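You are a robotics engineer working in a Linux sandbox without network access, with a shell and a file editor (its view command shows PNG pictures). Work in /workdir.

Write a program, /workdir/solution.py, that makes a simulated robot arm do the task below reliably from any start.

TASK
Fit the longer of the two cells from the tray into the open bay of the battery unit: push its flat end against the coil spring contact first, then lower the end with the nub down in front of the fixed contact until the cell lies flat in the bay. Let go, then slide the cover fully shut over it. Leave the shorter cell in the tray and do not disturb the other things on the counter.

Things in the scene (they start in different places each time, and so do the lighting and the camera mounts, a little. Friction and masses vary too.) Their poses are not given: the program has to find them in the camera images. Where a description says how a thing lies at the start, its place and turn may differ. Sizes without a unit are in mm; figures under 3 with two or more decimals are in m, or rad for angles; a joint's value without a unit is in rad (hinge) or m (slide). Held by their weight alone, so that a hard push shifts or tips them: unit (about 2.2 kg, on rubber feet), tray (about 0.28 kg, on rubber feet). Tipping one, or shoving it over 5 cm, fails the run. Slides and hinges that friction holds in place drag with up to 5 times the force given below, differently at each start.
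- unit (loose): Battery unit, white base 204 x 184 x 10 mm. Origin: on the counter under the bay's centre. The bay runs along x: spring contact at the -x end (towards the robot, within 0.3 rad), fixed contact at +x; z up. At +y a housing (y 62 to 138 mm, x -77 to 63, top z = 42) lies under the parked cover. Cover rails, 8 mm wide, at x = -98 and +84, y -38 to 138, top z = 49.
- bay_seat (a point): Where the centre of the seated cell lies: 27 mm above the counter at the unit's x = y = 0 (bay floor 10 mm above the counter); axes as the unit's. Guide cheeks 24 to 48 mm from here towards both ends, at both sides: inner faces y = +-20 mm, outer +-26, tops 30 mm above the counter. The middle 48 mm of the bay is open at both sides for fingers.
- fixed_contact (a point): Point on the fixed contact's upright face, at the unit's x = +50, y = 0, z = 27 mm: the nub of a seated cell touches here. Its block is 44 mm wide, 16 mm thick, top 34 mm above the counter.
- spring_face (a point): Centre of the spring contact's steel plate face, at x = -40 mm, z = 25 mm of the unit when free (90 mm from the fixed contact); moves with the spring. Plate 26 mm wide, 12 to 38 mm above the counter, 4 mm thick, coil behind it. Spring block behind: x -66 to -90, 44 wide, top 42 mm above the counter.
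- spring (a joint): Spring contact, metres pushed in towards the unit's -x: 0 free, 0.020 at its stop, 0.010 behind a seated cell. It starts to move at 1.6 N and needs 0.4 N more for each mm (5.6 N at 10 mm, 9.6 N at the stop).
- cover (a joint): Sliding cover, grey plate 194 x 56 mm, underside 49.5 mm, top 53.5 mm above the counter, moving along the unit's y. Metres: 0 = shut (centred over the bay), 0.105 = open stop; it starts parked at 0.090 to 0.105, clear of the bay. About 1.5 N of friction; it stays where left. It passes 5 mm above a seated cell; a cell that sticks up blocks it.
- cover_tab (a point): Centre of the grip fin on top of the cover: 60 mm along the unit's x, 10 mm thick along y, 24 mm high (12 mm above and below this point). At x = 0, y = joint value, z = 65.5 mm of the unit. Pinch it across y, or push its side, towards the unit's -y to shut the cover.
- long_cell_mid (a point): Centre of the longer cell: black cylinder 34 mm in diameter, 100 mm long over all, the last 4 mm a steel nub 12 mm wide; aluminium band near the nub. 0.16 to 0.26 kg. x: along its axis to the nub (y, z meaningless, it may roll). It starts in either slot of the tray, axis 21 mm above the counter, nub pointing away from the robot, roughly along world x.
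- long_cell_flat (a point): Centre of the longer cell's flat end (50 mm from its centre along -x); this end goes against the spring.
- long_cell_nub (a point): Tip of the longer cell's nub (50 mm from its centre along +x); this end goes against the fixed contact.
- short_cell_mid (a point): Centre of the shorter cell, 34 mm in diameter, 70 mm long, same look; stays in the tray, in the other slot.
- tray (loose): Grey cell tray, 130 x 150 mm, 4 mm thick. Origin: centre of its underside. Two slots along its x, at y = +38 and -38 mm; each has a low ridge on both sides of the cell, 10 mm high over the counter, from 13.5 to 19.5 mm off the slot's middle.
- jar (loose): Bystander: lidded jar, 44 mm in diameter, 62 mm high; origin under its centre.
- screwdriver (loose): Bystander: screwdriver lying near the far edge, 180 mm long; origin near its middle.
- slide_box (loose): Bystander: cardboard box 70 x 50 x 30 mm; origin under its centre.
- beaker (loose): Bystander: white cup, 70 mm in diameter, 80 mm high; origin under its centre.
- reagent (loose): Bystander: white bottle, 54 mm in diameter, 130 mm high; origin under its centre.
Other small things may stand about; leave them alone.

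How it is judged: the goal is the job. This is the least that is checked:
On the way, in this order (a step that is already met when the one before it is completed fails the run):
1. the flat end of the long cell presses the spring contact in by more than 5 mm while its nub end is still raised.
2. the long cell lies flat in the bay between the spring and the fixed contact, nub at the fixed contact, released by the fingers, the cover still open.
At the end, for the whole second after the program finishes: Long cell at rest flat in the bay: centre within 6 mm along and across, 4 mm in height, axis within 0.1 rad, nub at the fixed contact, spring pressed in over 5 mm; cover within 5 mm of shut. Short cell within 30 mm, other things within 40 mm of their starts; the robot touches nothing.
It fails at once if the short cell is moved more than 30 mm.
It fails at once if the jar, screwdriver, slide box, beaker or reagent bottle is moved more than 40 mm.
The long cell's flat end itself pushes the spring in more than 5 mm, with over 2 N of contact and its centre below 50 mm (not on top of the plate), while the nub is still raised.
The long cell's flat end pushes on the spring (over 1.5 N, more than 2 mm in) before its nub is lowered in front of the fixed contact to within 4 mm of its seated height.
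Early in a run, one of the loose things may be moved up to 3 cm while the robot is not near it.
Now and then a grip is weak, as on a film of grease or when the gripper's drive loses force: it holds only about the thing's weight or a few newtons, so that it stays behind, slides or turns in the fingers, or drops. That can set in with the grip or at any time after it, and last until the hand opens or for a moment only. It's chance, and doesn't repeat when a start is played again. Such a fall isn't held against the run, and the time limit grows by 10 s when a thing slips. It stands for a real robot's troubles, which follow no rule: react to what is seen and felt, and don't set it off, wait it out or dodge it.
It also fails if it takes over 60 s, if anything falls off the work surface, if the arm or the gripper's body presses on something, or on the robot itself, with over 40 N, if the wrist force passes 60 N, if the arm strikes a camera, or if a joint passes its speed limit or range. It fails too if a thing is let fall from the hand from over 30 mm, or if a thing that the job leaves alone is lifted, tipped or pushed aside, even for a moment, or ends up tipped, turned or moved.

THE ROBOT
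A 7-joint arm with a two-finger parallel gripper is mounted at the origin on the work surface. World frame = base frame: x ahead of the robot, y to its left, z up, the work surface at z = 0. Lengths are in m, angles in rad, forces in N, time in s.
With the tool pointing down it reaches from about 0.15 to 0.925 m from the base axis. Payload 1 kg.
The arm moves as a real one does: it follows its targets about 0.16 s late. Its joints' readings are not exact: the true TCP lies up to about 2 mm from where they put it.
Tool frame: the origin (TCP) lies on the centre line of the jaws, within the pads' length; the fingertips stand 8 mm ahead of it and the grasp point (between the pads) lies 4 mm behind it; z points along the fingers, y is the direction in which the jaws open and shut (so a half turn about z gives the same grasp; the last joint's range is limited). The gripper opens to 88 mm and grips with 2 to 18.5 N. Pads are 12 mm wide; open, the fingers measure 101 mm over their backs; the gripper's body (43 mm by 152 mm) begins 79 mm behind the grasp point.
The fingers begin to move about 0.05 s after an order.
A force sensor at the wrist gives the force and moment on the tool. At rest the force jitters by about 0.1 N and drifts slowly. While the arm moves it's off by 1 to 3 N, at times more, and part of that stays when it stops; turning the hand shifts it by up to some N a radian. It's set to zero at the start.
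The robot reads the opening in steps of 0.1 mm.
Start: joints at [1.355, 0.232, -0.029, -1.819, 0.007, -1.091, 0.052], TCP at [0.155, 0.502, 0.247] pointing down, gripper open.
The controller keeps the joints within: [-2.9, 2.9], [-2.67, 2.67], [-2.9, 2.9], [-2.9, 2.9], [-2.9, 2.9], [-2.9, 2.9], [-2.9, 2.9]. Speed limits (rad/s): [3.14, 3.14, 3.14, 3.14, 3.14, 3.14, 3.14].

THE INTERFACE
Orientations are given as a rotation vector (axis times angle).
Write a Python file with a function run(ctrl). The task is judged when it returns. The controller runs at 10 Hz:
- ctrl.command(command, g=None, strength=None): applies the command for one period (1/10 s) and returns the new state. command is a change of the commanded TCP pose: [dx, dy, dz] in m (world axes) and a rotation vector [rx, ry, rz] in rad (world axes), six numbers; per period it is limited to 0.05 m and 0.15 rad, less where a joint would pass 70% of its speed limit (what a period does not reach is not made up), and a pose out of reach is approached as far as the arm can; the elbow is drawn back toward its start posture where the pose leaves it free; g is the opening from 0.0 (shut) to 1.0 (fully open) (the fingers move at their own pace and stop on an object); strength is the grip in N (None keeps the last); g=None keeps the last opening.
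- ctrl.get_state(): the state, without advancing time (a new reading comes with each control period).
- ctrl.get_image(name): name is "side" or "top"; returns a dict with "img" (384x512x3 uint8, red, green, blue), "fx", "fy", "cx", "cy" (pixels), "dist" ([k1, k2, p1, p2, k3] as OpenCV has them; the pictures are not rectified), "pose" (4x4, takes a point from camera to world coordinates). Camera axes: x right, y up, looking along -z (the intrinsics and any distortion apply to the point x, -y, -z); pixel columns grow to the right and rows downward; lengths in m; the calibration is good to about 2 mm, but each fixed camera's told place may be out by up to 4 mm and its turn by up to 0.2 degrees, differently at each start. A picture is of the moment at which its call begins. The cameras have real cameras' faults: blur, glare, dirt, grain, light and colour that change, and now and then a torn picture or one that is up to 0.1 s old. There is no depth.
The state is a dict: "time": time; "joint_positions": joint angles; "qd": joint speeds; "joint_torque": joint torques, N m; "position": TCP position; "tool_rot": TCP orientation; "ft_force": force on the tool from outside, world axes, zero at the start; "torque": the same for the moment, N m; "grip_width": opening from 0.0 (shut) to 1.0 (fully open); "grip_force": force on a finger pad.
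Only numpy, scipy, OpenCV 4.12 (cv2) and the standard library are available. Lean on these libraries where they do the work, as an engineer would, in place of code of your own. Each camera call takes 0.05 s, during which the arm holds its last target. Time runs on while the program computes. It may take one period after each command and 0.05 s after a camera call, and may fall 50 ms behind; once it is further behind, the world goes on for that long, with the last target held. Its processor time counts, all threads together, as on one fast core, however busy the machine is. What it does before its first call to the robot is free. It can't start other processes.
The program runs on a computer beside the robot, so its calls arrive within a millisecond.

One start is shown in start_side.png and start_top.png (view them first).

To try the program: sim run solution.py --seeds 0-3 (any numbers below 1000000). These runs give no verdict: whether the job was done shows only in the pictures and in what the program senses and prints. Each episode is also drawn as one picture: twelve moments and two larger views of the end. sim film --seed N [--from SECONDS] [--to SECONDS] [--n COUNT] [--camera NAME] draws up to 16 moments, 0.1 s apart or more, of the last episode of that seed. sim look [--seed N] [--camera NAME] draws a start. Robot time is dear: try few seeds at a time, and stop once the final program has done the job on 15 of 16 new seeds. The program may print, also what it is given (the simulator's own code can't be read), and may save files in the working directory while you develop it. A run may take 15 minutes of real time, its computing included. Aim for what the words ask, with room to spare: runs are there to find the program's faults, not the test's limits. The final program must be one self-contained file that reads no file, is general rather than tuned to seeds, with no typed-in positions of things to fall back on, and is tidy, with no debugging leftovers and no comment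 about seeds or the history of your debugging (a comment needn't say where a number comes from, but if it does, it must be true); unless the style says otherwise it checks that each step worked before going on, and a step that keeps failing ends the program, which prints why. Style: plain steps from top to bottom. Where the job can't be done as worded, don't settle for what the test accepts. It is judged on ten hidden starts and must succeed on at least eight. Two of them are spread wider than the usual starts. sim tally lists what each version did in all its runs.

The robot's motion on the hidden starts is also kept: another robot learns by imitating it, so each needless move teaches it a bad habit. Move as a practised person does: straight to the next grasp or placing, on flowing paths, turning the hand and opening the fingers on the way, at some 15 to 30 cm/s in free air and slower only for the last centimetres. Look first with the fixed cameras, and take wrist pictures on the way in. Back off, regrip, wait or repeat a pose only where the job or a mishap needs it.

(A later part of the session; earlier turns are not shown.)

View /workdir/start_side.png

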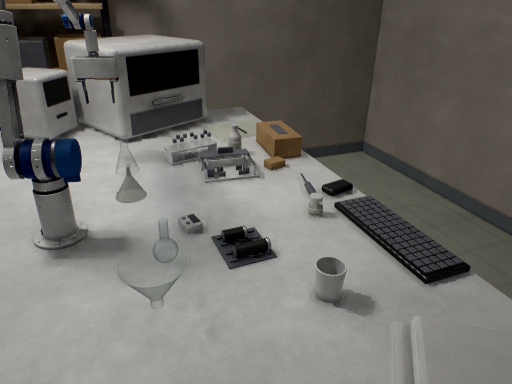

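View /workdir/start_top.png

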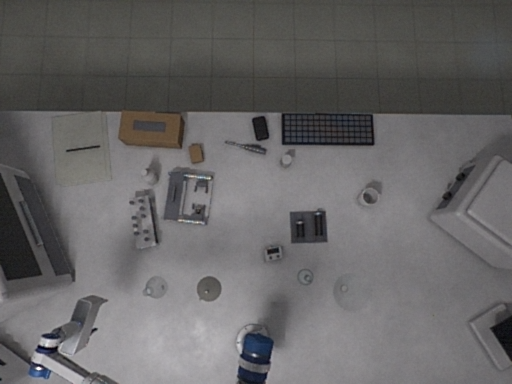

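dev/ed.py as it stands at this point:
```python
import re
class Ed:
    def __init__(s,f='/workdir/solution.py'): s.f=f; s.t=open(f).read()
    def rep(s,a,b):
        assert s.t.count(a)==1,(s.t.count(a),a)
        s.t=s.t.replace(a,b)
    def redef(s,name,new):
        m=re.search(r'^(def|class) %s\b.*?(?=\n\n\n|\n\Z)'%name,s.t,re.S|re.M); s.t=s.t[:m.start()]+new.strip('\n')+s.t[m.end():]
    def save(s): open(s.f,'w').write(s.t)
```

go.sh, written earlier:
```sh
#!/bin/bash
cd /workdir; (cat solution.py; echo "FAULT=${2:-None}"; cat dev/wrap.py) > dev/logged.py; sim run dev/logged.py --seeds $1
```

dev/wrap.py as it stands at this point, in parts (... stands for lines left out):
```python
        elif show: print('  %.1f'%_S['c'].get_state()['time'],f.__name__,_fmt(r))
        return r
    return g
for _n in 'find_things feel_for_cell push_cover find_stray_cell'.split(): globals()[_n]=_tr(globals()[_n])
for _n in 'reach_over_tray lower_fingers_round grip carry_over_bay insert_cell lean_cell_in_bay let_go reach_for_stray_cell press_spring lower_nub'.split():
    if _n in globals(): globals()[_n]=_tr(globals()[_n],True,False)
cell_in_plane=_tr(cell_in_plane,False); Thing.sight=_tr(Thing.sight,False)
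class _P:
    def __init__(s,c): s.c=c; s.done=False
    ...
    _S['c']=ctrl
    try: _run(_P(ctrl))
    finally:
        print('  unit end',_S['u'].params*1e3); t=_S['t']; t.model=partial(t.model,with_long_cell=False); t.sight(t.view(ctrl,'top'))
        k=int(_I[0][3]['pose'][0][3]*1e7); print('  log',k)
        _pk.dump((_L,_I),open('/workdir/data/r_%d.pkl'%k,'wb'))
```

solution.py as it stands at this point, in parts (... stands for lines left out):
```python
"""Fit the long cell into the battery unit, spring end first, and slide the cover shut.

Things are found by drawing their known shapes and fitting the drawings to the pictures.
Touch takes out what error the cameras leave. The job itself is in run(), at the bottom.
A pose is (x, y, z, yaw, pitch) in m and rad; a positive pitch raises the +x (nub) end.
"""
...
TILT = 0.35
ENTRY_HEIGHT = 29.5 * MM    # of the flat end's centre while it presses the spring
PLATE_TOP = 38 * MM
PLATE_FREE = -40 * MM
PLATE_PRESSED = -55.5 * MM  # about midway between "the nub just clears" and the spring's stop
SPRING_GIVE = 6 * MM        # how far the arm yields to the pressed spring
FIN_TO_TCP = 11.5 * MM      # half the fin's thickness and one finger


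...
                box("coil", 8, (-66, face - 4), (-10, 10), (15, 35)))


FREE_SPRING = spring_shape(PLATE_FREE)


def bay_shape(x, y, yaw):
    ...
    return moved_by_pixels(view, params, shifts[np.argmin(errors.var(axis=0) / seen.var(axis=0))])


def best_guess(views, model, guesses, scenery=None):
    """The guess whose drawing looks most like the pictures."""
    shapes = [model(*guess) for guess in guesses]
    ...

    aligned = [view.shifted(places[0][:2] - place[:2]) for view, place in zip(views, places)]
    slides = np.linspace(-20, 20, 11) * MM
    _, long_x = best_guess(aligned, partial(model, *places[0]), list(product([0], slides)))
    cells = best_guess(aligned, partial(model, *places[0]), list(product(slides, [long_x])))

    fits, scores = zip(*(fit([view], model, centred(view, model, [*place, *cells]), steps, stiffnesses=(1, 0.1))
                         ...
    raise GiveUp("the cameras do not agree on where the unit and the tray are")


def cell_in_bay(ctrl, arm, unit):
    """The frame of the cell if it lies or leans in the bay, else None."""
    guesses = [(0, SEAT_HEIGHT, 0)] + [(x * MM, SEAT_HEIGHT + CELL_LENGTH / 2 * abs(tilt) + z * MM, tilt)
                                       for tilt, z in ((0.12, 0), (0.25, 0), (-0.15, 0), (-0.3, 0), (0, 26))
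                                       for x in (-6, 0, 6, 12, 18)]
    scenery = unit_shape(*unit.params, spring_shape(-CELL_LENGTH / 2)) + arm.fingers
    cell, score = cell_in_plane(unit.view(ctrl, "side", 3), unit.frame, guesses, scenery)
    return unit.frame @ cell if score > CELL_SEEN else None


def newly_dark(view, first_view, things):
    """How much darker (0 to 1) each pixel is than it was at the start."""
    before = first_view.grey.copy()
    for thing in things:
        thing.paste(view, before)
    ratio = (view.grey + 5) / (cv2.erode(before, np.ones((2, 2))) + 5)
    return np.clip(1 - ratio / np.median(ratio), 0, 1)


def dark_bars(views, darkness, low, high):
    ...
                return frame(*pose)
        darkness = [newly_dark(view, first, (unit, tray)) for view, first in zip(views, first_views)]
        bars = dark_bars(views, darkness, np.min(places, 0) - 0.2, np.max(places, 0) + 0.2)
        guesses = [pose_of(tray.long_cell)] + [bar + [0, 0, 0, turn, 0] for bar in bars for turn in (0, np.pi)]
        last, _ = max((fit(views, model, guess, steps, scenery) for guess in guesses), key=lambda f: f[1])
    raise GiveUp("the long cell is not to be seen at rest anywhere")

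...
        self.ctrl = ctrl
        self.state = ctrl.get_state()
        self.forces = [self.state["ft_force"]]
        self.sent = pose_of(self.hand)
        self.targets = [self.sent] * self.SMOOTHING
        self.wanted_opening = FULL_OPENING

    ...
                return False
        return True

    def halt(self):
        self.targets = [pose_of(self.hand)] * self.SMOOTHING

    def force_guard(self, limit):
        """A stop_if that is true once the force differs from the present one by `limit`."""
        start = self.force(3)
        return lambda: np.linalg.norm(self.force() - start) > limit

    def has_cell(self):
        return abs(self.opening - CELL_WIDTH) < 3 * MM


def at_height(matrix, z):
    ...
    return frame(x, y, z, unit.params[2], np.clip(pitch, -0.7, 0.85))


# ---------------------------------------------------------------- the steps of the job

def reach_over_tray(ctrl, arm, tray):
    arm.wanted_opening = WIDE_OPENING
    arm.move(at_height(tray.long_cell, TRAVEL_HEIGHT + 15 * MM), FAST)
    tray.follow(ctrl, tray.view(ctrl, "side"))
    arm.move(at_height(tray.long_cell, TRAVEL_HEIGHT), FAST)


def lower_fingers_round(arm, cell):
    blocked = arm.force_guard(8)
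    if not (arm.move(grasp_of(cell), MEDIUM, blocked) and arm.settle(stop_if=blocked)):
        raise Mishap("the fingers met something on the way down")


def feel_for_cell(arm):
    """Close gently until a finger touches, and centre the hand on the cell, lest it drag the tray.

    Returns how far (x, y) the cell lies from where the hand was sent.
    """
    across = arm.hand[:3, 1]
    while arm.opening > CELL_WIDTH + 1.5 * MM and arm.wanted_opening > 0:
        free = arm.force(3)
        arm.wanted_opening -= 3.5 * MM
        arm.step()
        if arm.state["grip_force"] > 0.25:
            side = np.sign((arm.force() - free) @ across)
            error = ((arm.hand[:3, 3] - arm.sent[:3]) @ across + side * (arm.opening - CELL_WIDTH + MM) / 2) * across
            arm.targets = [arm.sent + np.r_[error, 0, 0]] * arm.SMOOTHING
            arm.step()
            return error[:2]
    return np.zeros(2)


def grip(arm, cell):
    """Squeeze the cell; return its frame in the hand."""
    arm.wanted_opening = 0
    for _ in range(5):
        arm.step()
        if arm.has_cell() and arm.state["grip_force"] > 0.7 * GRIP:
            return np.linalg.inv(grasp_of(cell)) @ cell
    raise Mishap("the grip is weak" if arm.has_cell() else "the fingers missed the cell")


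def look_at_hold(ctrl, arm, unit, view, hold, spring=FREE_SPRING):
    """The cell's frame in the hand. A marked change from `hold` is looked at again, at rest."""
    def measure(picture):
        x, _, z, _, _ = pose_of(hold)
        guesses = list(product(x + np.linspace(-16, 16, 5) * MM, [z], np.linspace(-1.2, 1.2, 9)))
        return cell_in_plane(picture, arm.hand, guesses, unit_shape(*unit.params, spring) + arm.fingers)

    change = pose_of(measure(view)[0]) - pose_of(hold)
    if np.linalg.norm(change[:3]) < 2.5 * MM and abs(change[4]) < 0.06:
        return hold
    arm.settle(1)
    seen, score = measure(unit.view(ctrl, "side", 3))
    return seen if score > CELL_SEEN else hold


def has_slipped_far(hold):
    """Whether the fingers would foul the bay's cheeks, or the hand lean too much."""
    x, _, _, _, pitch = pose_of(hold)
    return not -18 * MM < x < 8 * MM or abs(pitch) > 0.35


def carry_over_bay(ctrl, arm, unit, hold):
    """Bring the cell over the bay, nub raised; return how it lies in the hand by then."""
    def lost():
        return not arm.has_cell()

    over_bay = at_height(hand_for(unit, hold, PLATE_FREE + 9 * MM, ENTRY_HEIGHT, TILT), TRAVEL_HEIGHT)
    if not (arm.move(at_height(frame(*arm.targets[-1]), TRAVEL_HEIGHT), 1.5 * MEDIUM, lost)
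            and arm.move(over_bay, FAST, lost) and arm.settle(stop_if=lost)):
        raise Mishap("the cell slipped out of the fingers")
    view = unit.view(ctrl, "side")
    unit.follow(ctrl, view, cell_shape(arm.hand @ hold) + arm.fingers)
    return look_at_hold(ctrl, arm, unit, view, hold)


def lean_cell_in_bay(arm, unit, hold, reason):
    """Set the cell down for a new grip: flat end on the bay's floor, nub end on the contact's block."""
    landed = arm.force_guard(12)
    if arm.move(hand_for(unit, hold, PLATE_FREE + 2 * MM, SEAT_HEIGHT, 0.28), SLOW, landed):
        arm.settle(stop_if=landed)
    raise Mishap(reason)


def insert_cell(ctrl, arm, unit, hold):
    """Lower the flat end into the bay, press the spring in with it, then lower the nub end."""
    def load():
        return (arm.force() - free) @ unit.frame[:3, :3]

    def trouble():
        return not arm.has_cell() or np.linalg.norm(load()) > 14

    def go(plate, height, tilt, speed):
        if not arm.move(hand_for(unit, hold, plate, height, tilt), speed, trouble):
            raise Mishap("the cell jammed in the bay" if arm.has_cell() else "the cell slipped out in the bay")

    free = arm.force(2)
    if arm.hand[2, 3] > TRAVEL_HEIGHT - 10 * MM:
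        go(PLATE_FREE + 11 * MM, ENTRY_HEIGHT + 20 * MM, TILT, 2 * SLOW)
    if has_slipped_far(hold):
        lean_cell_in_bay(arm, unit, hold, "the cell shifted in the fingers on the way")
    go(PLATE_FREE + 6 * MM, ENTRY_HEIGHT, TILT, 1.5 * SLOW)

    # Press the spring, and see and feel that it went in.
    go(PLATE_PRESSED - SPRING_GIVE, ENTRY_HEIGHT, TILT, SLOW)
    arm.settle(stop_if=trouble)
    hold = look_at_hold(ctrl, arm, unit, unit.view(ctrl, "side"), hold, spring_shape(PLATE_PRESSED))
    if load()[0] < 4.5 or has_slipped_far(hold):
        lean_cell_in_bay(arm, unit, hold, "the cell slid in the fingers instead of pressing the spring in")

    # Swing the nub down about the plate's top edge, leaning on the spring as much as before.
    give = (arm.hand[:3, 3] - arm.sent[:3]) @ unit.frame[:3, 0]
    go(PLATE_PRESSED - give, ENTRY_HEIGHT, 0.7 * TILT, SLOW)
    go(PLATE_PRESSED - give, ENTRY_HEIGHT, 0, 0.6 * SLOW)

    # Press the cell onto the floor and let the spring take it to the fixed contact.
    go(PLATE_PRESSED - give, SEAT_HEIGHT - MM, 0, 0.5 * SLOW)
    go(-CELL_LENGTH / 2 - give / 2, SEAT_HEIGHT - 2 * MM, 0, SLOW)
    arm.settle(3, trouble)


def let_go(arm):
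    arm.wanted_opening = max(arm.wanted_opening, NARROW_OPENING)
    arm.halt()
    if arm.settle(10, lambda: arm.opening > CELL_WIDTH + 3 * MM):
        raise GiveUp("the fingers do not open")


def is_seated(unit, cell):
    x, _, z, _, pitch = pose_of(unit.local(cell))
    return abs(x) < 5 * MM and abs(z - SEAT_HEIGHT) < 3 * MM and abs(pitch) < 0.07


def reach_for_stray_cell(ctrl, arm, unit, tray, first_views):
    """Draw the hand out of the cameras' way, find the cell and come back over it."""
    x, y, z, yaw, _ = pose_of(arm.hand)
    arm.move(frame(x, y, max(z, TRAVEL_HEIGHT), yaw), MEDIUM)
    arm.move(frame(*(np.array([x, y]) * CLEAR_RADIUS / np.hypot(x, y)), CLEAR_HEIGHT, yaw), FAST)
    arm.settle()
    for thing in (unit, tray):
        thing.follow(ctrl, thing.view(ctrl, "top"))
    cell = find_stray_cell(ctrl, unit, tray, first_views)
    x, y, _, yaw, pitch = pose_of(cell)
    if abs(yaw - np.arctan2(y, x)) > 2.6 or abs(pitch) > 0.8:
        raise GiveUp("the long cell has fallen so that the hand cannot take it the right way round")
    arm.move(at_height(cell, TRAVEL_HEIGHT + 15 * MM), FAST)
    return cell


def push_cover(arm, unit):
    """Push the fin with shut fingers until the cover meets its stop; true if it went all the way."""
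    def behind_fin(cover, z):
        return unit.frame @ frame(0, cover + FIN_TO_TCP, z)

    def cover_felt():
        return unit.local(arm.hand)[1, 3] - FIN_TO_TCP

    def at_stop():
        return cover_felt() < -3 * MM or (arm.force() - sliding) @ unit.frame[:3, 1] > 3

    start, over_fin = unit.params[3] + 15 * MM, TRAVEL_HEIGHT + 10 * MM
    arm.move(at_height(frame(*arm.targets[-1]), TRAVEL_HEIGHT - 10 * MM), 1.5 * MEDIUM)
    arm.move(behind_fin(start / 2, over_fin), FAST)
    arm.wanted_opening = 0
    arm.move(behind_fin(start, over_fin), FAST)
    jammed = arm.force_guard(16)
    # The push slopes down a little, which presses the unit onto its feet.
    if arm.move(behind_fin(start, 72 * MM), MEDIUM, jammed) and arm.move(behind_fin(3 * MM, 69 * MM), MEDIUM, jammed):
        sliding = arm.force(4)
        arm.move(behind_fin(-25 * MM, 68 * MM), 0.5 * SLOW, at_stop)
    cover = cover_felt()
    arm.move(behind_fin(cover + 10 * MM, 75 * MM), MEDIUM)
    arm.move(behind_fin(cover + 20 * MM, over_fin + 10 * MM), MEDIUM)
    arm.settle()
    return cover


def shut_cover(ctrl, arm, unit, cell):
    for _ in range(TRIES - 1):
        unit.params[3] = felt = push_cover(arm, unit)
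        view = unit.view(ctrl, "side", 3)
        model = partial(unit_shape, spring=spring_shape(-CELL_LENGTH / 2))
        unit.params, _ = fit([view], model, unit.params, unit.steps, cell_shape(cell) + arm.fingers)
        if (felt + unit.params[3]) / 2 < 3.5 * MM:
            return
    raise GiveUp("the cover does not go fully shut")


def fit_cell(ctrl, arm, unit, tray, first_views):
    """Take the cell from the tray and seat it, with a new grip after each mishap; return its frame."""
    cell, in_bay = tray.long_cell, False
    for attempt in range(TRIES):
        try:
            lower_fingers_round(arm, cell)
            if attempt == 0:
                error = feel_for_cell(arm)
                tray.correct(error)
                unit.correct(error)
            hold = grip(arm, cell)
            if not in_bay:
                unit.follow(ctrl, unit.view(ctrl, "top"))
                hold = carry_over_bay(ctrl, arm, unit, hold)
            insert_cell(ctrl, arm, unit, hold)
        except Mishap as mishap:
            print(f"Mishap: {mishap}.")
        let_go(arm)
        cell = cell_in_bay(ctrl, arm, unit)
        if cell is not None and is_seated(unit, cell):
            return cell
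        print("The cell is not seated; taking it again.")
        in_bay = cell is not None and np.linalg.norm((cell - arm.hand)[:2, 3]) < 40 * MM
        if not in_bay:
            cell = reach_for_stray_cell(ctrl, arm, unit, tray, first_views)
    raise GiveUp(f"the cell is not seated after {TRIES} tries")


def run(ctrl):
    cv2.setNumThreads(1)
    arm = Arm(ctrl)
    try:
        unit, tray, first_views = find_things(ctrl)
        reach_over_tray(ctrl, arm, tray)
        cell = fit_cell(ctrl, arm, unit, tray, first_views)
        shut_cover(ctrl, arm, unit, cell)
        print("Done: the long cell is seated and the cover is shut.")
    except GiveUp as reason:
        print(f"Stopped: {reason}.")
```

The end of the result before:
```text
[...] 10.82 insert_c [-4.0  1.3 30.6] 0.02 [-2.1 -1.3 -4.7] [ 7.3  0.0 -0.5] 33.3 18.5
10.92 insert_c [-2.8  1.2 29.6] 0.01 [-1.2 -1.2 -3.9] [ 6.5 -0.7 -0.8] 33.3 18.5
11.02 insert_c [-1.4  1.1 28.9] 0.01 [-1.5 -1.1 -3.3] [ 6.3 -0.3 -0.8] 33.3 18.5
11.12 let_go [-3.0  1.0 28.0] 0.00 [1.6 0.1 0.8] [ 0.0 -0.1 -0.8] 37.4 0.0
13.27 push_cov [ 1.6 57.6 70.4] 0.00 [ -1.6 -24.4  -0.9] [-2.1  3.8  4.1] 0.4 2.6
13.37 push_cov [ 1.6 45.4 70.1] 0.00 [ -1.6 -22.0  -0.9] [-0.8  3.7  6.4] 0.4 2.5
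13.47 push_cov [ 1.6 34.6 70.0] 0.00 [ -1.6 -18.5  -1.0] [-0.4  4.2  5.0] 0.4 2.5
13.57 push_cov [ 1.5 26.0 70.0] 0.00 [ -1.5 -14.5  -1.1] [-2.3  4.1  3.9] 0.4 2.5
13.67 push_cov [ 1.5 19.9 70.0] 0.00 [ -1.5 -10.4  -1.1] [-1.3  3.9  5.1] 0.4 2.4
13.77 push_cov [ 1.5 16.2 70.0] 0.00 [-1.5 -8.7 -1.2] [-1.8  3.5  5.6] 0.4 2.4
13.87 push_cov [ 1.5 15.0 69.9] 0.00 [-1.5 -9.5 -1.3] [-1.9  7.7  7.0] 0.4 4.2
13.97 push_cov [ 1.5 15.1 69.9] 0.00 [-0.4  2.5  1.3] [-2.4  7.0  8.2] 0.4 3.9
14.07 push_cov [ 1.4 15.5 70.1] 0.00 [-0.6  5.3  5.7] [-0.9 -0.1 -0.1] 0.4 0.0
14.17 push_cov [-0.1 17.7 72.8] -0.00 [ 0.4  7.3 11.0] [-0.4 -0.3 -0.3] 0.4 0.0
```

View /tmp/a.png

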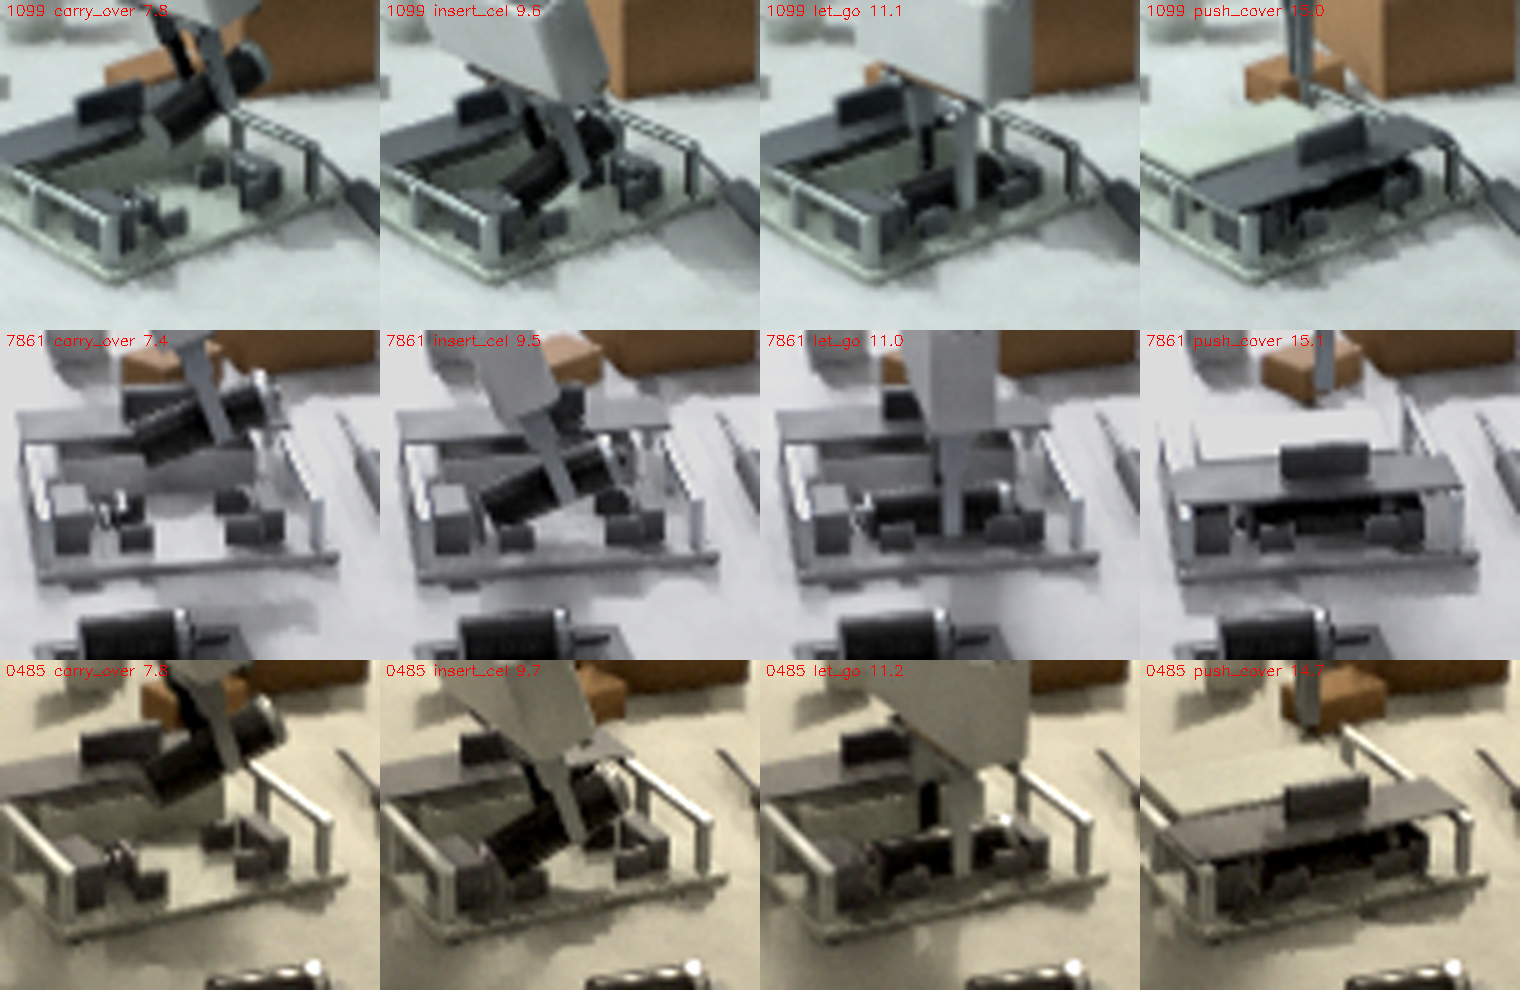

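```bash
cd /workdir/dev; python3 - <<'E'
from ed import *
e=Ed()
e.redef('best_guess','''
def ranked(views, model, guesses, scenery=None):
    """The guesses, those whose drawings look most like the pictures first."""
    shapes = [model(*guess) for guess in guesses]
    scores = np.zeros(len(guesses))
    for view in views:
        window = view.window(shapes[len(shapes) // 2], 10)
        seen = edges(view.crop(window))
        scores += [cv2.matchTemplate(seen, edges(view.draw(shape + scenery, window, fine=3)),
                                     cv2.TM_CCOEFF_NORMED).item() for shape in shapes]
    return [guesses[i] for i in np.argsort(-scores)]
''')
e.rep("best_guess(aligned, partial(model, *places[0]), list(product([0], slides)))","ranked(aligned, partial(model, *places[0]), list(product([0], slides)))[0]")
e.rep("best_guess(aligned, partial(model, *places[0]), list(product(slides, [long_x])))","ranked(aligned, partial(model, *places[0]), list(product(slides, [long_x])))[0]")
e.redef('cell_in_plane','''
def cell_in_plane(view, plane, scenery, expected, other_guesses=()):
    """Fit (x, z, pitch) of a cell in the x-z plane of the frame `plane`.

    Returns the cell's frame relative to `plane`, and the fit's score.
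    """
    def model(x, z, pitch):
        return cell_shape(plane @ frame(x, 0, z, 0, pitch))

    def refined(guess):
        return fit([view], model, guess, np.array([2 * MM, 2 * MM, 0.04]), scenery, (3, 0.3))

    fits = [refined(expected)]
    strayed = np.any(np.abs(fits[0][0] - expected) > [3 * MM, 3 * MM, 0.06])
    if other_guesses and (strayed or fits[0][1] < 2 * CELL_SEEN):
        guesses = ranked([view], model, other_guesses, scenery)[:6]
        fits = [refined(params) for params, _ in fits + [refined(guess) for guess in guesses]]
    (x, z, pitch), score = max(fits, key=lambda f: f[1])
    return frame(x, 0, z, 0, pitch), score
''')
e.redef('cell_in_bay','''
def cell_in_bay(ctrl, arm, unit):
    """The frame of the cell if it lies or leans in the bay, else None."""
    leaning = [(x * MM, SEAT_HEIGHT + CELL_LENGTH / 2 * abs(tilt) + z * MM, tilt)
               for tilt, z in ((0.12, 0), (0.25, 0), (-0.15, 0), (-0.3, 0), (0, 26))
               for x in (-6, 0, 6, 12, 18)]
    scenery = unit_shape(*unit.params, LOADED_SPRING) + arm.fingers
    cell, score = cell_in_plane(unit.view(ctrl, "side", 3), unit.frame, scenery, (0, SEAT_HEIGHT, 0), leaning)
    return unit.frame @ cell if score > CELL_SEEN else None


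def cell_in_slot(ctrl, arm, tray):
    """The frame of the cell if it lies in its slot of the tray, else None."""
    scenery = tray.model(*tray.params, with_long_cell=False) + arm.fingers
    cell, score = cell_in_plane(tray.view(ctrl, "side", 3), tray.long_cell, scenery, (0, 0, 0))
    x, _, z, _, pitch = pose_of(cell)
    return tray.long_cell @ frame(x) if score > 2 * CELL_SEEN and abs(z) < 2 * MM and abs(pitch) < 0.05 else None
''')
e.rep("FREE_SPRING = spring_shape(PLATE_FREE)\n","FREE_SPRING, LOADED_SPRING, PRESSED_SPRING = map(spring_shape, (PLATE_FREE, PLATE_SEATED, PLATE_PRESSED))\n")
e.rep("PLATE_FREE = -40 * MM\n","PLATE_FREE = -40 * MM\nPLATE_SEATED = -50 * MM\n")
e.rep("FIN_TO_TCP = 11.5 * MM      # half the fin's thickness and one finger","FIN_TO_TCP = 12 * MM        # half the fin's thickness and one finger\nMOST_COVER_DRAG = 7.5")
e.rep("""        guesses = [pose_of(tray.long_cell)] + [bar + [0, 0, 0, turn, 0] for bar in bars for turn in (0, np.pi)]
""","""        guesses = [pose_of(tray.long_cell), pose_of(unit.frame @ frame(z=SEAT_HEIGHT))]
        guesses += [bar + [0, 0, 0, turn, 0] for bar in bars for turn in (0, np.pi)]
""")
e.rep('''    def force_guard(self, limit):
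        """A stop_if that is true once the force differs from the present one by `limit`."""
        start = self.force(3)
        return lambda: np.linalg.norm(self.force() - start) > limit

    def has_cell(self):
        return abs(self.opening - CELL_WIDTH) < 3 * MM
''','''    def tare(self):
        """Take the present force as that of no contact."""
        self.idle_force = self.force(3)

    def load(self, axes, periods=1):
        """The contact force along the axes of the frame `axes`."""
        return (self.force(periods) - self.idle_force) @ axes[:3, :3]

    def pushes_over(self, limit):
        """A stop_if for a contact force over `limit`."""
        return lambda: np.linalg.norm(self.force() - self.idle_force) > limit

    def has_cell(self):
        return 0.7 * CELL_WIDTH < self.opening < 1.1 * CELL_WIDTH
''')
e.rep('''        self.sent = pose_of(self.hand)
''','''        self.idle_force = self.force()
        self.sent = pose_of(self.hand)
''')
e.rep('''    def halt(self):''','''    def rise_to(self, z, speed, stop_if=None):
        here = frame(*self.targets[-1])
        return self.move(at_height(here, max(z, here[2, 3])), speed, stop_if)

    def halt(self):''')
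e.t=e.t[:e.t.index("# ---------------------------------------------------------------- the steps of the job")]+'''# ---------------------------------------------------------------- the steps of the job

def reach_over_tray(ctrl, arm, tray):
    """Go over the long cell, with a last look in case the tray has been moved; return the cell's frame."""
    arm.wanted_opening = WIDE_OPENING
    arm.move(at_height(tray.long_cell, TRAVEL_HEIGHT + 15 * MM), FAST)
    tray.follow(ctrl, tray.view(ctrl, "side"))
    arm.move(at_height(tray.long_cell, TRAVEL_HEIGHT), FAST)
    return tray.long_cell


def put_fingers_round(arm, cell):
    if np.linalg.norm(cell[:2, 3] - arm.targets[-1][:2]) > CELL_LENGTH / 2:
        arm.move(at_height(cell, TRAVEL_HEIGHT + 15 * MM), FAST)
    arm.tare()
    blocked = arm.pushes_over(8)
    if not (arm.move(grasp_of(cell), MEDIUM, blocked) and arm.settle(stop_if=blocked)):
        raise Mishap("the fingers met something on the way down")


def feel_for_cell(arm):
    """Close gently until a finger touches, and centre the hand on the cell, lest it drag the tray.

    Returns how far (x, y) the cell lies from where the hand was sent.
    """
    while arm.opening > CELL_WIDTH + 1.5 * MM and arm.wanted_opening > CELL_WIDTH / 2:
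        arm.tare()
        arm.wanted_opening -= 3.5 * MM
        arm.step()
        if arm.state["grip_force"] > 0.25:
            across = arm.hand[:2, 1]
            yielded = (arm.hand[:2, 3] - arm.sent[:2]) @ across
            off_centre = np.sign(arm.load(arm.hand)[1]) * (arm.opening - CELL_WIDTH + MM) / 2
            error = (yielded + off_centre) * across
            arm.targets = [arm.sent + np.r_[error, 0, 0, 0]] * arm.SMOOTHING
            arm.step()
            return error
    return np.zeros(2)


def grip(arm, cell):
    """Squeeze the cell; return its frame in the hand."""
    arm.wanted_opening = 0
    for _ in range(5):
        arm.step()
        if arm.has_cell() and arm.state["grip_force"] > 0.7 * GRIP:
            return np.linalg.inv(grasp_of(cell)) @ cell
    raise Mishap("the grip is weak" if arm.has_cell() else "the fingers missed the cell")


def look_at_hold(ctrl, arm, unit, view, hold, spring):
    """The cell's frame in the hand: `hold` itself, unless a second look at rest confirms a change."""
    x, _, z, _, pitch = pose_of(hold)
    slipped = list(product(np.linspace(-16, 16, 5) * MM, np.array([0, -7, -14]) * MM, np.linspace(-1.4, 1.4, 11)))
    for other_guesses in ((), slipped):
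        if other_guesses:
            arm.settle(1)
            view = unit.view(ctrl, "side", 3)
        scenery = unit_shape(*unit.params, spring) + arm.fingers
        seen, score = cell_in_plane(view, arm.hand, scenery, (x, z, pitch), other_guesses)
        change = np.abs(pose_of(seen) - pose_of(hold))
        if score > 1.5 * CELL_SEEN and max(change[:3]) < 2.5 * MM and change[4] < 0.06:
            return hold
    return seen if score > CELL_SEEN else hold


def has_slipped_far(hold):
    """Whether the fingers would foul the bay's cheeks, hold by their tips or lean too much."""
    x, _, z, _, pitch = pose_of(hold)
    return not -18 * MM < x < 8 * MM or z < -8 * MM or abs(pitch) > 0.35


def carry_over_bay(ctrl, arm, unit, hold):
    """Bring the cell over the bay, nub raised; return its frame in the hand by then."""
    def lost():
        return not arm.has_cell()

    unit.follow(ctrl, unit.view(ctrl, "top"))
    over_bay = at_height(hand_for(unit, hold, PLATE_FREE + 9 * MM, ENTRY_HEIGHT, TILT), TRAVEL_HEIGHT)
    if not (arm.rise_to(TRAVEL_HEIGHT, 1.5 * MEDIUM, lost) and arm.move(over_bay, FAST, lost)
            and arm.settle(stop_if=lost)):
        raise Mishap("the cell slipped out of the fingers")
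    view = unit.view(ctrl, "side")
    unit.follow(ctrl, view, cell_shape(arm.hand @ hold) + arm.fingers)
    return look_at_hold(ctrl, arm, unit, view, hold, FREE_SPRING)


def move_cell(arm, goal, speed):
    """A leg inside the bay, given up if the cell jams or gets away."""
    jammed = arm.pushes_over(14)
    if not arm.move(goal, speed, lambda: jammed() or not arm.has_cell()):
        raise Mishap("the cell jammed in the bay" if arm.has_cell() else "the cell slipped out in the bay")


def lean_cell_in_bay(arm, unit, hold):
    """Set the cell down for a new grip: flat end on the bay's floor, nub end on the contact's block."""
    landed = arm.pushes_over(12)
    if arm.move(hand_for(unit, hold, PLATE_FREE, SEAT_HEIGHT, 0.28), SLOW, landed):
        arm.settle(stop_if=landed)


def lower_flat_end(arm, unit, hold):
    """Lower the flat end between the cheeks, in front of the spring's plate."""
    arm.tare()
    move_cell(arm, hand_for(unit, hold, PLATE_FREE + 11 * MM, ENTRY_HEIGHT + 20 * MM, TILT), 2 * SLOW)
    if has_slipped_far(hold):
        lean_cell_in_bay(arm, unit, hold)
        raise Mishap("the cell shifted in the fingers on the way")
    move_cell(arm, hand_for(unit, hold, PLATE_FREE + 6 * MM, ENTRY_HEIGHT, TILT), 1.5 * SLOW)


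def press_spring(ctrl, arm, unit, hold):
    """Push the flat end against the spring until it is felt and seen to be in; return the cell's hold."""
    for _ in range(2):
        move_cell(arm, hand_for(unit, hold, PLATE_PRESSED - SPRING_GIVE, ENTRY_HEIGHT, TILT), SLOW)
        arm.settle(stop_if=arm.pushes_over(16))
        before, hold = hold, look_at_hold(ctrl, arm, unit, unit.view(ctrl, "side"), hold, PRESSED_SPRING)
        if not arm.has_cell():
            raise Mishap("the cell slipped out in the bay")
        if arm.load(unit.frame)[0] < 4.5 or has_slipped_far(hold):
            break
        if hold is before:
            return hold
    lean_cell_in_bay(arm, unit, hold)
    raise Mishap("the cell slid in the fingers instead of pressing the spring in")


def lower_nub(arm, unit, hold):
    """Swing the nub down about the plate's top edge, then press the cell onto the bay's floor."""
    def on_floor():
        return arm.load(unit.frame)[2] > 7

    give = (arm.hand[:3, 3] - arm.sent[:3]) @ unit.frame[:3, 0]
    pressed, eased = PLATE_PRESSED - give, PLATE_SEATED - 0.8 * give
    move_cell(arm, hand_for(unit, hold, pressed, ENTRY_HEIGHT, 0.7 * TILT), SLOW)
    move_cell(arm, hand_for(unit, hold, pressed, ENTRY_HEIGHT - MM, 0), 0.7 * SLOW)
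    move_cell(arm, hand_for(unit, hold, pressed, SEAT_HEIGHT - 2 * MM, 0), 0.7 * SLOW)
    move_cell(arm, hand_for(unit, hold, eased, SEAT_HEIGHT - 3 * MM, 0), SLOW)
    if arm.move(hand_for(unit, hold, eased, SEAT_HEIGHT - 10 * MM, 0), 0.25 * SLOW, on_floor):
        raise Mishap("the bay's floor was not felt")


def let_go(arm):
    arm.wanted_opening = max(arm.wanted_opening, NARROW_OPENING)
    arm.halt()
    if arm.settle(10, lambda: arm.opening > CELL_WIDTH + 3 * MM):
        raise GiveUp("the fingers do not open")


def is_in_bay(unit, cell):
    """Whether the cell lies along the bay with its flat end down in front of the spring."""
    x, y, z, yaw, _ = pose_of(unit.local(cell @ frame(-CELL_LENGTH / 2)))
    return -60 * MM < x < -15 * MM and abs(y) < 6 * MM and z < PLATE_TOP and abs(yaw) < 0.2


def is_seated(unit, cell):
    x, _, z, _, pitch = pose_of(unit.local(cell))
    return is_in_bay(unit, cell) and abs(x) < 5 * MM and z < SEAT_HEIGHT + 3.5 * MM and abs(pitch) < 0.07


def look_for_cell(ctrl, arm, unit, tray, first_views):
    """The released cell's frame. If it is not under the hand, the hand is drawn out of the cameras' way."""
    place = arm.hand[:2, 3]
    cell = None
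    if np.linalg.norm(place - unit.params[:2]) < 40 * MM:
        cell = cell_in_bay(ctrl, arm, unit)
    elif np.linalg.norm(place - tray.long_cell[:2, 3]) < 10 * MM:
        cell = cell_in_slot(ctrl, arm, tray)
    if cell is not None:
        return cell
    arm.rise_to(TRAVEL_HEIGHT + 15 * MM, 1.5 * MEDIUM)
    arm.move(frame(*(place * CLEAR_RADIUS / np.linalg.norm(place)), CLEAR_HEIGHT, arm.sent[3]), FAST)
    arm.settle()
    for thing in (unit, tray):
        thing.follow(ctrl, thing.view(ctrl, "top"))
    cell = find_stray_cell(ctrl, unit, tray, first_views)
    x, y, _, yaw, pitch = pose_of(cell)
    if abs(yaw - np.arctan2(y, x)) > 2.6 or abs(pitch) > 0.8:
        raise GiveUp("the long cell has fallen so that the hand cannot take it the right way round")
    return cell


def push_cover(arm, unit):
    """Push the fin with shut fingers until the cover meets its stop, and lift the hand off."""
    def behind_fin(cover, z):
        return unit.frame @ frame(0, cover + FIN_TO_TCP, z)

    def cover_felt():
        return unit.local(arm.hand)[1, 3] - FIN_TO_TCP

    def jammed():
        _, along, up = arm.load(unit.frame)
        return along > MOST_COVER_DRAG + 5 or up > 18

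    def at_stop():
        return arm.load(unit.frame)[1] > drag + 3 or cover_felt() < -5 * MM

    start, over_fin = unit.params[3] + 15 * MM, TRAVEL_HEIGHT + 10 * MM
    arm.rise_to(TRAVEL_HEIGHT - 10 * MM, 1.5 * MEDIUM)
    arm.move(behind_fin(start / 2, over_fin), FAST)
    arm.wanted_opening = 0
    arm.move(behind_fin(start, over_fin), FAST)
    arm.tare()
    # The push slopes down a little, which presses the unit onto its feet.
    if arm.move(behind_fin(start, 72 * MM), MEDIUM, jammed) and arm.move(behind_fin(3 * MM, 70 * MM), MEDIUM, jammed):
        drag = arm.load(unit.frame, 4)[1] if start > 90 * MM else MOST_COVER_DRAG
        arm.move(behind_fin(-25 * MM, 69 * MM), 0.5 * SLOW, at_stop)
    end = cover_felt()
    arm.move(behind_fin(end + 10 * MM, 75 * MM), MEDIUM)
    arm.move(behind_fin(end + 20 * MM, over_fin + 10 * MM), MEDIUM)
    arm.settle()


def cover_is_shut(ctrl, arm, unit, cell):
    """Look at the unit and its cover again."""
    view = unit.view(ctrl, "side", 3)
    model = partial(unit_shape, spring=LOADED_SPRING)
    scenery = cell_shape(cell) + arm.fingers
    guesses = [np.r_[unit.params[:3], cover * MM] for cover in range(0, 106, 5)]
    unit.params, _ = fit([view], model, ranked([view], model, guesses, scenery)[0], unit.steps, scenery)
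    return unit.params[3] < 3.5 * MM


def do_job(ctrl):
    arm = Arm(ctrl)

    # 1. Find the unit and the tray, and go over the long cell.
    unit, tray, first_views = find_things(ctrl)
    cell = reach_over_tray(ctrl, arm, tray)

    for attempt in range(TRIES):
        try:
            # 2. Take the cell. The first touch also tells how far the cameras are off.
            put_fingers_round(arm, cell)
            if attempt == 0:
                error = feel_for_cell(arm)
                tray.correct(error)
                unit.correct(error)
            hold = grip(arm, cell)

            # 3. Bring its flat end into the bay, unless a mishap has left it there.
            if not is_in_bay(unit, cell):
                hold = carry_over_bay(ctrl, arm, unit, hold)
                lower_flat_end(arm, unit, hold)

            # 4. Press the spring in, then lower the nub in front of the fixed contact.
            hold = press_spring(ctrl, arm, unit, hold)
            lower_nub(arm, unit, hold)
        except Mishap as mishap:
            print(f"Mishap: {mishap}.")

        # 5. Let go, and see where the cell is.
        let_go(arm)
        cell = look_for_cell(ctrl, arm, unit, tray, first_views)
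        if is_seated(unit, cell):
            break
        print("The cell is not seated.")
    else:
        raise GiveUp(f"the cell is not seated after {TRIES} tries")

    # 6. Slide the cover shut.
    for _ in range(TRIES - 1):
        push_cover(arm, unit)
        if cover_is_shut(ctrl, arm, unit, cell):
            return
        print("The cover is not shut.")
    raise GiveUp("the cover does not go fully shut")


def run(ctrl):
    cv2.setNumThreads(1)
    try:
        do_job(ctrl)
        print("Done: the long cell is seated and the cover is shut.")
    except GiveUp as reason:
        print(f"Stopped: {reason}.")
'''
e.rep("is in run(), at","is in do_job(), at")
e.save()
e=Ed('wrap.py')
e.rep("reach_over_tray lower_fingers_round grip carry_over_bay insert_cell lean_cell_in_bay let_go reach_for_stray_cell press_spring lower_nub","reach_over_tray put_fingers_round grip carry_over_bay lower_flat_end lean_cell_in_bay let_go look_for_cell press_spring lower_nub push_cover")
e.rep("feel_for_cell push_cover find","feel_for_cell find")
e.rep("        print('  unit end'","""        def last(tag): return [l for l in _L if l[0]==tag]
        for tag in ('press_spring','lower_nub'):
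            if last(tag): _,_,st,U,_=last(tag)[-1]; print('  ',tag,transform(np.linalg.inv(U),st['position'])*1e3,st['ft_force']@U[:3,:3])
        if last('push_cover'): print('   cover felt %.1f  F %.1f'%(min(transform(np.linalg.inv(l[3]),l[2]['position'])[1] for l in last('push_cover')[12:])*1e3-12,max(l[2]['grip_force']*2 for l in last('push_cover'))),'unit moved',(_S['u'].params[:2]-_L[-1][3][:2,3])*1e3)
        print('  unit end'""")
e.save()
E
./go.sh 4-9
```

```text
seed 4: ran (15.9 s, 0.6 s of it while the program computed)
  peaks (forces smoothed over 0.04 s; joint_speed as a share of its limit): {'wrist_N': 11.69, 'joint_speed': 0.35}
  printed:
      0.8 find_things [ 507.1   50.7 -250.6  102.5] [ 469.7 -216.4  -90.8   -2.8    7.4] 
      3.6 sight Tray side [-0.3 -0.0  4.8  0.6  0.8]
      5.5 feel_for_cell [-0.1 -0.6]
      5.6 sight Thing top [17.9 -7.4 -6.2  0.8]
      5.7 sight Thing top [18.0 -7.4 -6.3  0.8]
      7.3 sight Thing side [ 0.1 -2.1  8.3 -0.2]
      7.3 cell_in_plane [  0.6   0.0  -0.3   0.0 -49.2] 0.5753
      9.1 cell_in_plane [ 1.0  0.0  0.1  0.0 41.0] 0.4248
      10.5 cell_in_plane [ -0.3   0.0  26.0   0.0 -11.6] 0.3552
    Done: the long cell is seated and the cover is shut.
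       press_spring [-6.6  1.4 49.7] [ 7.7  0.5 -0.7]
       lower_nub [-1.9  0.4 27.7] [4.3 0.6 5.6]
       cover felt -0.3  F 10.0 unit moved [-0.0 -1.7]
      unit end [ 525.0   41.0 -248.0    0.3]
      14.6 sight Tray top [-0.2  0.1 -1.1 -0.5  0.0]
      log 3737559
seed 5: ran (17.25 s, 0.55 s of it while the program computed)
  peaks (forces smoothed over 0.04 s; joint_speed as a share of its limit): {'wrist_N': 14.04, 'joint_speed': 0.26}
  printed:
      0.8 find_things [ 573.2   99.2 -130.6   97.3] [ 531.8 -272.8 -199.3  -11.4   -1.7] 
      4.0 sight Tray side [-0.2 -0.0  3.4  0.5  0.3]
      5.9 feel_for_cell [-0.3 -1.4]
      6.1 sight Thing top [-25.8  12.2   2.0  -1.0]
      6.1 sight Thing top [-25.8  12.2   1.4  -1.0]
      8.5 sight Thing side [-0.7 -0.5 -4.4  1.1]
      8.5 cell_in_plane [0.0 0.0 0.6 0.0 9.5] 0.5421
      10.2 cell_in_plane [-0.2  0.0  0.6  0.0 12.7] 0.4998
      11.8 cell_in_plane [-0.3  0.0 28.0  0.0 23.4] 0.4918
    Done: the long cell is seated and the cover is shut.
       press_spring [-6.3  1.1 50.0] [ 8.5 -0.2 -0.3]
       lower_nub [-0.5 -0.1 27.9] [ 4.5 -0.8  9.1]
       cover felt -1.3  F 12.2 unit moved [-2.1 -3.9]
      unit end [ 545.0  106.0 -133.6    1.9]
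      15.9 sight Tray top [ 0.1  0.2 -1.3 -0.3  0.0]
      log 3820248
seed 6: ran (15.72 s, 0.62 s of it while the program computed)
  peaks (forces smoothed over 0.04 s; joint_speed as a share of its limit): {'wrist_N': 8.51, 'joint_speed': 0.34}
  printed:
      0.9 find_things [617.1  62.4 -75.1  93.0] [ 607.1 -121.0  383.1    3.1  -13.0] 
      3.8 sight Tray side [ 0.1  0.0 -0.1 -0.0 -0.1]
      5.6 feel_for_cell [0.0 0.0]
      5.8 sight Thing top [23.7 -2.2  5.1  0.1]
      5.8 sight Thing top [23.6 -2.1  6.4 -0.0]
      7.5 sight Thing side [ 0.5 -0.6  0.0 -0.7]
      7.5 cell_in_plane [ -1.6   0.0   1.5   0.0 -22.3] 0.5284
      9.2 cell_in_plane [-1.4  0.0  0.3  0.0 34.2] 0.5137
      10.9 cell_in_plane [-0.9  0.0 27.8  0.0  1.6] 0.6520
    Done: the long cell is seated and the cover is shut.
       press_spring [-5.8  0.0 50.7] [ 8.2 -1.1 -0.3]
       lower_nub [-0.5  1.1 27.6] [ 4.6 -1.0  6.6]
       cover felt -0.6  F 6.4 unit moved [ 0.0 -1.4]
      unit end [640.7  58.9 -72.5  -0.8]
      14.4 sight Tray top [-0.1 -0.1  0.6  0.3  0.0]
      log 4100758
seed 7: ran (17.07 s, 0.62 s of it while the program computed)
  peaks (forces smoothed over 0.04 s; joint_speed as a share of its limit): {'wrist_N': 12.46, 'joint_speed': 0.37}
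  printed:
      0.8 find_things [ 555.3  189.8 -166.7  101.5] [ 424.8 -268.5  462.6   -4.8    7.9] 
      3.7 sight Tray side [ 0.2  0.1 -0.4 -0.3 -0.6]
      5.5 feel_for_cell [0.0 0.0]
      5.7 sight Thing top [-14.2  -7.9   1.8   0.9]
      5.7 sight Thing top [-14.2  -7.9   1.3   1.0]
      8.2 sight Thing side [0.0 0.2 0.4 2.0]
      8.2 cell_in_plane [ -3.1   0.0   0.1   0.0 -50.4] 0.5853
      8.4 cell_in_plane [ -2.5   0.0   0.6   0.0 -58.0] 0.5702
      10.2 cell_in_plane [ -2.1   0.0   1.5   0.0 -25.4] 0.4880
      11.6 cell_in_plane [  0.8   0.0  27.7   0.0 -23.7] 0.4613
    Done: the long cell is seated and the cover is shut.
       press_spring [-3.5  0.9 50.1] [ 7.6 -0.6 -0.1]
       lower_nub [ 1.5 -0.3 27.7] [ 4.6 -1.1  5.8]
       cover felt 0.4  F 10.4 unit moved [-1.0 -0.9]
      unit end [ 540.1  181.0 -166.9   -2.6]
      15.8 sight Tray top [ 0.1  0.1 -0.2 -0.1  0.0]
      log 3704090
seed 8: ran (16.17 s, 0.57 s of it while the program computed)
  peaks (forces smoothed over 0.04 s; joint_speed as a share of its limit): {'wrist_N': 14.38, 'joint_speed': 0.23}
  printed:
      0.8 find_things [516.9  61.9 175.8  97.3] [ 567.3 -204.1 -189.2  -10.1   -8.2] 
      3.8 sight Tray side [0.2 0.0 1.1 0.0 0.3]
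      5.6 feel_for_cell [0.0 0.0]
      5.8 sight Thing top [15.5  3.9 -7.0  0.4]
      5.8 sight Thing top [15.8  4.0 -6.6  0.4]
      7.8 sight Thing side [-0.2 -0.8  5.9 -2.9]
      7.8 cell_in_plane [-0.6  0.0 -0.5  0.0 -9.8] 0.6157
      9.6 cell_in_plane [-0.5  0.0 -2.1  0.0 33.0] 0.5457
      11.1 cell_in_plane [-1.2  0.0 26.1  0.0  5.3] 0.5287
    Done: the long cell is seated and the cover is shut.
       press_spring [-5.5  1.0 50.1] [ 6.6  1.2 -0.3]
       lower_nub [-0.9  1.3 27.6] [3.4 2.0 9.1]
       cover felt 0.5  F 10.8 unit moved [-0.1 -1.5]
      unit end [532.6  64.4 172.9   0.6]
      14.9 sight Tray top [-0.1 -0.1 -2.7 -0.4  0.0]
      log 4040686
seed 9: ran (32.16 s, 3.16 s of it while the program computed)
  peaks (forces smoothed over 0.04 s; joint_speed as a share of its limit): {'wrist_N': 15.82, 'joint_speed': 0.3}
  printed:
      0.8 find_things [616.0 -42.3 165.1  98.6] [ 616.2 -218.9  697.9  -13.2  -13.3] 
      4.0 sight Tray side [ 0.2  0.0 -0.7 -1.7 -1.5]
      5.8 feel_for_cell [0.0 0.0]
      6.0 sight Thing top [18.7  8.4 -1.8 -1.8]
      6.0 sight Thing top [18.8  8.3  1.3 -2.2]
      7.7 sight Thing side [-0.6 -0.4 -1.4  2.1]
      7.8 cell_in_plane [ -2.5   0.0  -0.1   0.0 -20.7] 0.4362
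      8.0 cell_in_plane [ -1.9   0.0  -0.3   0.0 -24.6] 0.4038
      9.8 cell_in_plane [ -1.3   0.0  -0.3   0.0 -15.4] 0.2658
      11.5 cell_in_plane [-7.2  0.0 26.8  0.0  7.3] 0.1745
    The cell is not seated.
      13.1 cell_in_plane [ 0.1  0.0  0.8  0.0 10.1] 0.2724
    Mishap: the cell slid in the fingers instead of pressing the spring in.
      14.7 cell_in_plane [ 10.5   0.0  41.0   0.0 264.9] 0.2234
    The cell is not seated.
      16.5 cell_in_plane [-0.5  0.0  1.6  0.0 56.6] 0.2345
      18.2 cell_in_plane [-7.1  0.0 26.5  0.0  5.7] 0.1449
      20.4 sight Thing top [ -6.6  -2.6 -14.5   1.4]
      20.4 sight Thing top [ -6.6  -2.3 -12.5   1.6]
      20.4 sight Tray top [ 0.0 -0.0  0.0  0.0  0.0]
      21.7 find_stray_cell [628.4 -30.1  16.9 132.5 -15.0]
    The cell is not seated.
      24.2 sight Thing top None
      25.5 sight Thing side [ -1.4   0.6 -11.5   0.9]
      25.5 cell_in_plane [ 1.4  0.0 -5.1  0.0  6.2] 0.1216
      26.1 cell_in_plane [-1.2  0.0  5.4  0.0  4.1] 0.4080
      28.0 cell_in_plane [-1.1  0.0  5.2  0.0  5.2] 0.1947
      28.6 cell_in_plane [-1.0  0.0  4.8  0.0 15.9] 0.1965
      29.2 cell_in_plane [-1.0  0.0  4.9  0.0 10.2] 0.2533
      30.8 cell_in_plane [-5.1  0.0 26.7  0.0 -5.0] 0.1667
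    The cell is not seated.
    Stopped: the cell is not seated after 4 tries.
       press_spring [-3.8  1.1 46.0] [ 7.0 -0.8 -0.3]
       lower_nub [-3.9  1.4 22.5] [2.7 1.4 5.6]
      unit end [628.2 -36.4 153.9  98.1]
      30.9 sight Tray top [-0.3  0.3 -4.0  0.9  0.0]
      log 3811712
seed 4 drawn, picture: /workdir/pics/film_35_4.png
seed 5 drawn, picture: /workdir/pics/film_35_5.png
seed 6 drawn, picture: /workdir/pics/film_35_6.png
seed 7 drawn, picture: /workdir/pics/film_35_7.png
seed 8 drawn, picture: /workdir/pics/film_35_8.png
seed 9 drawn, picture: /workdir/pics/film_35_9.png
6 run
```

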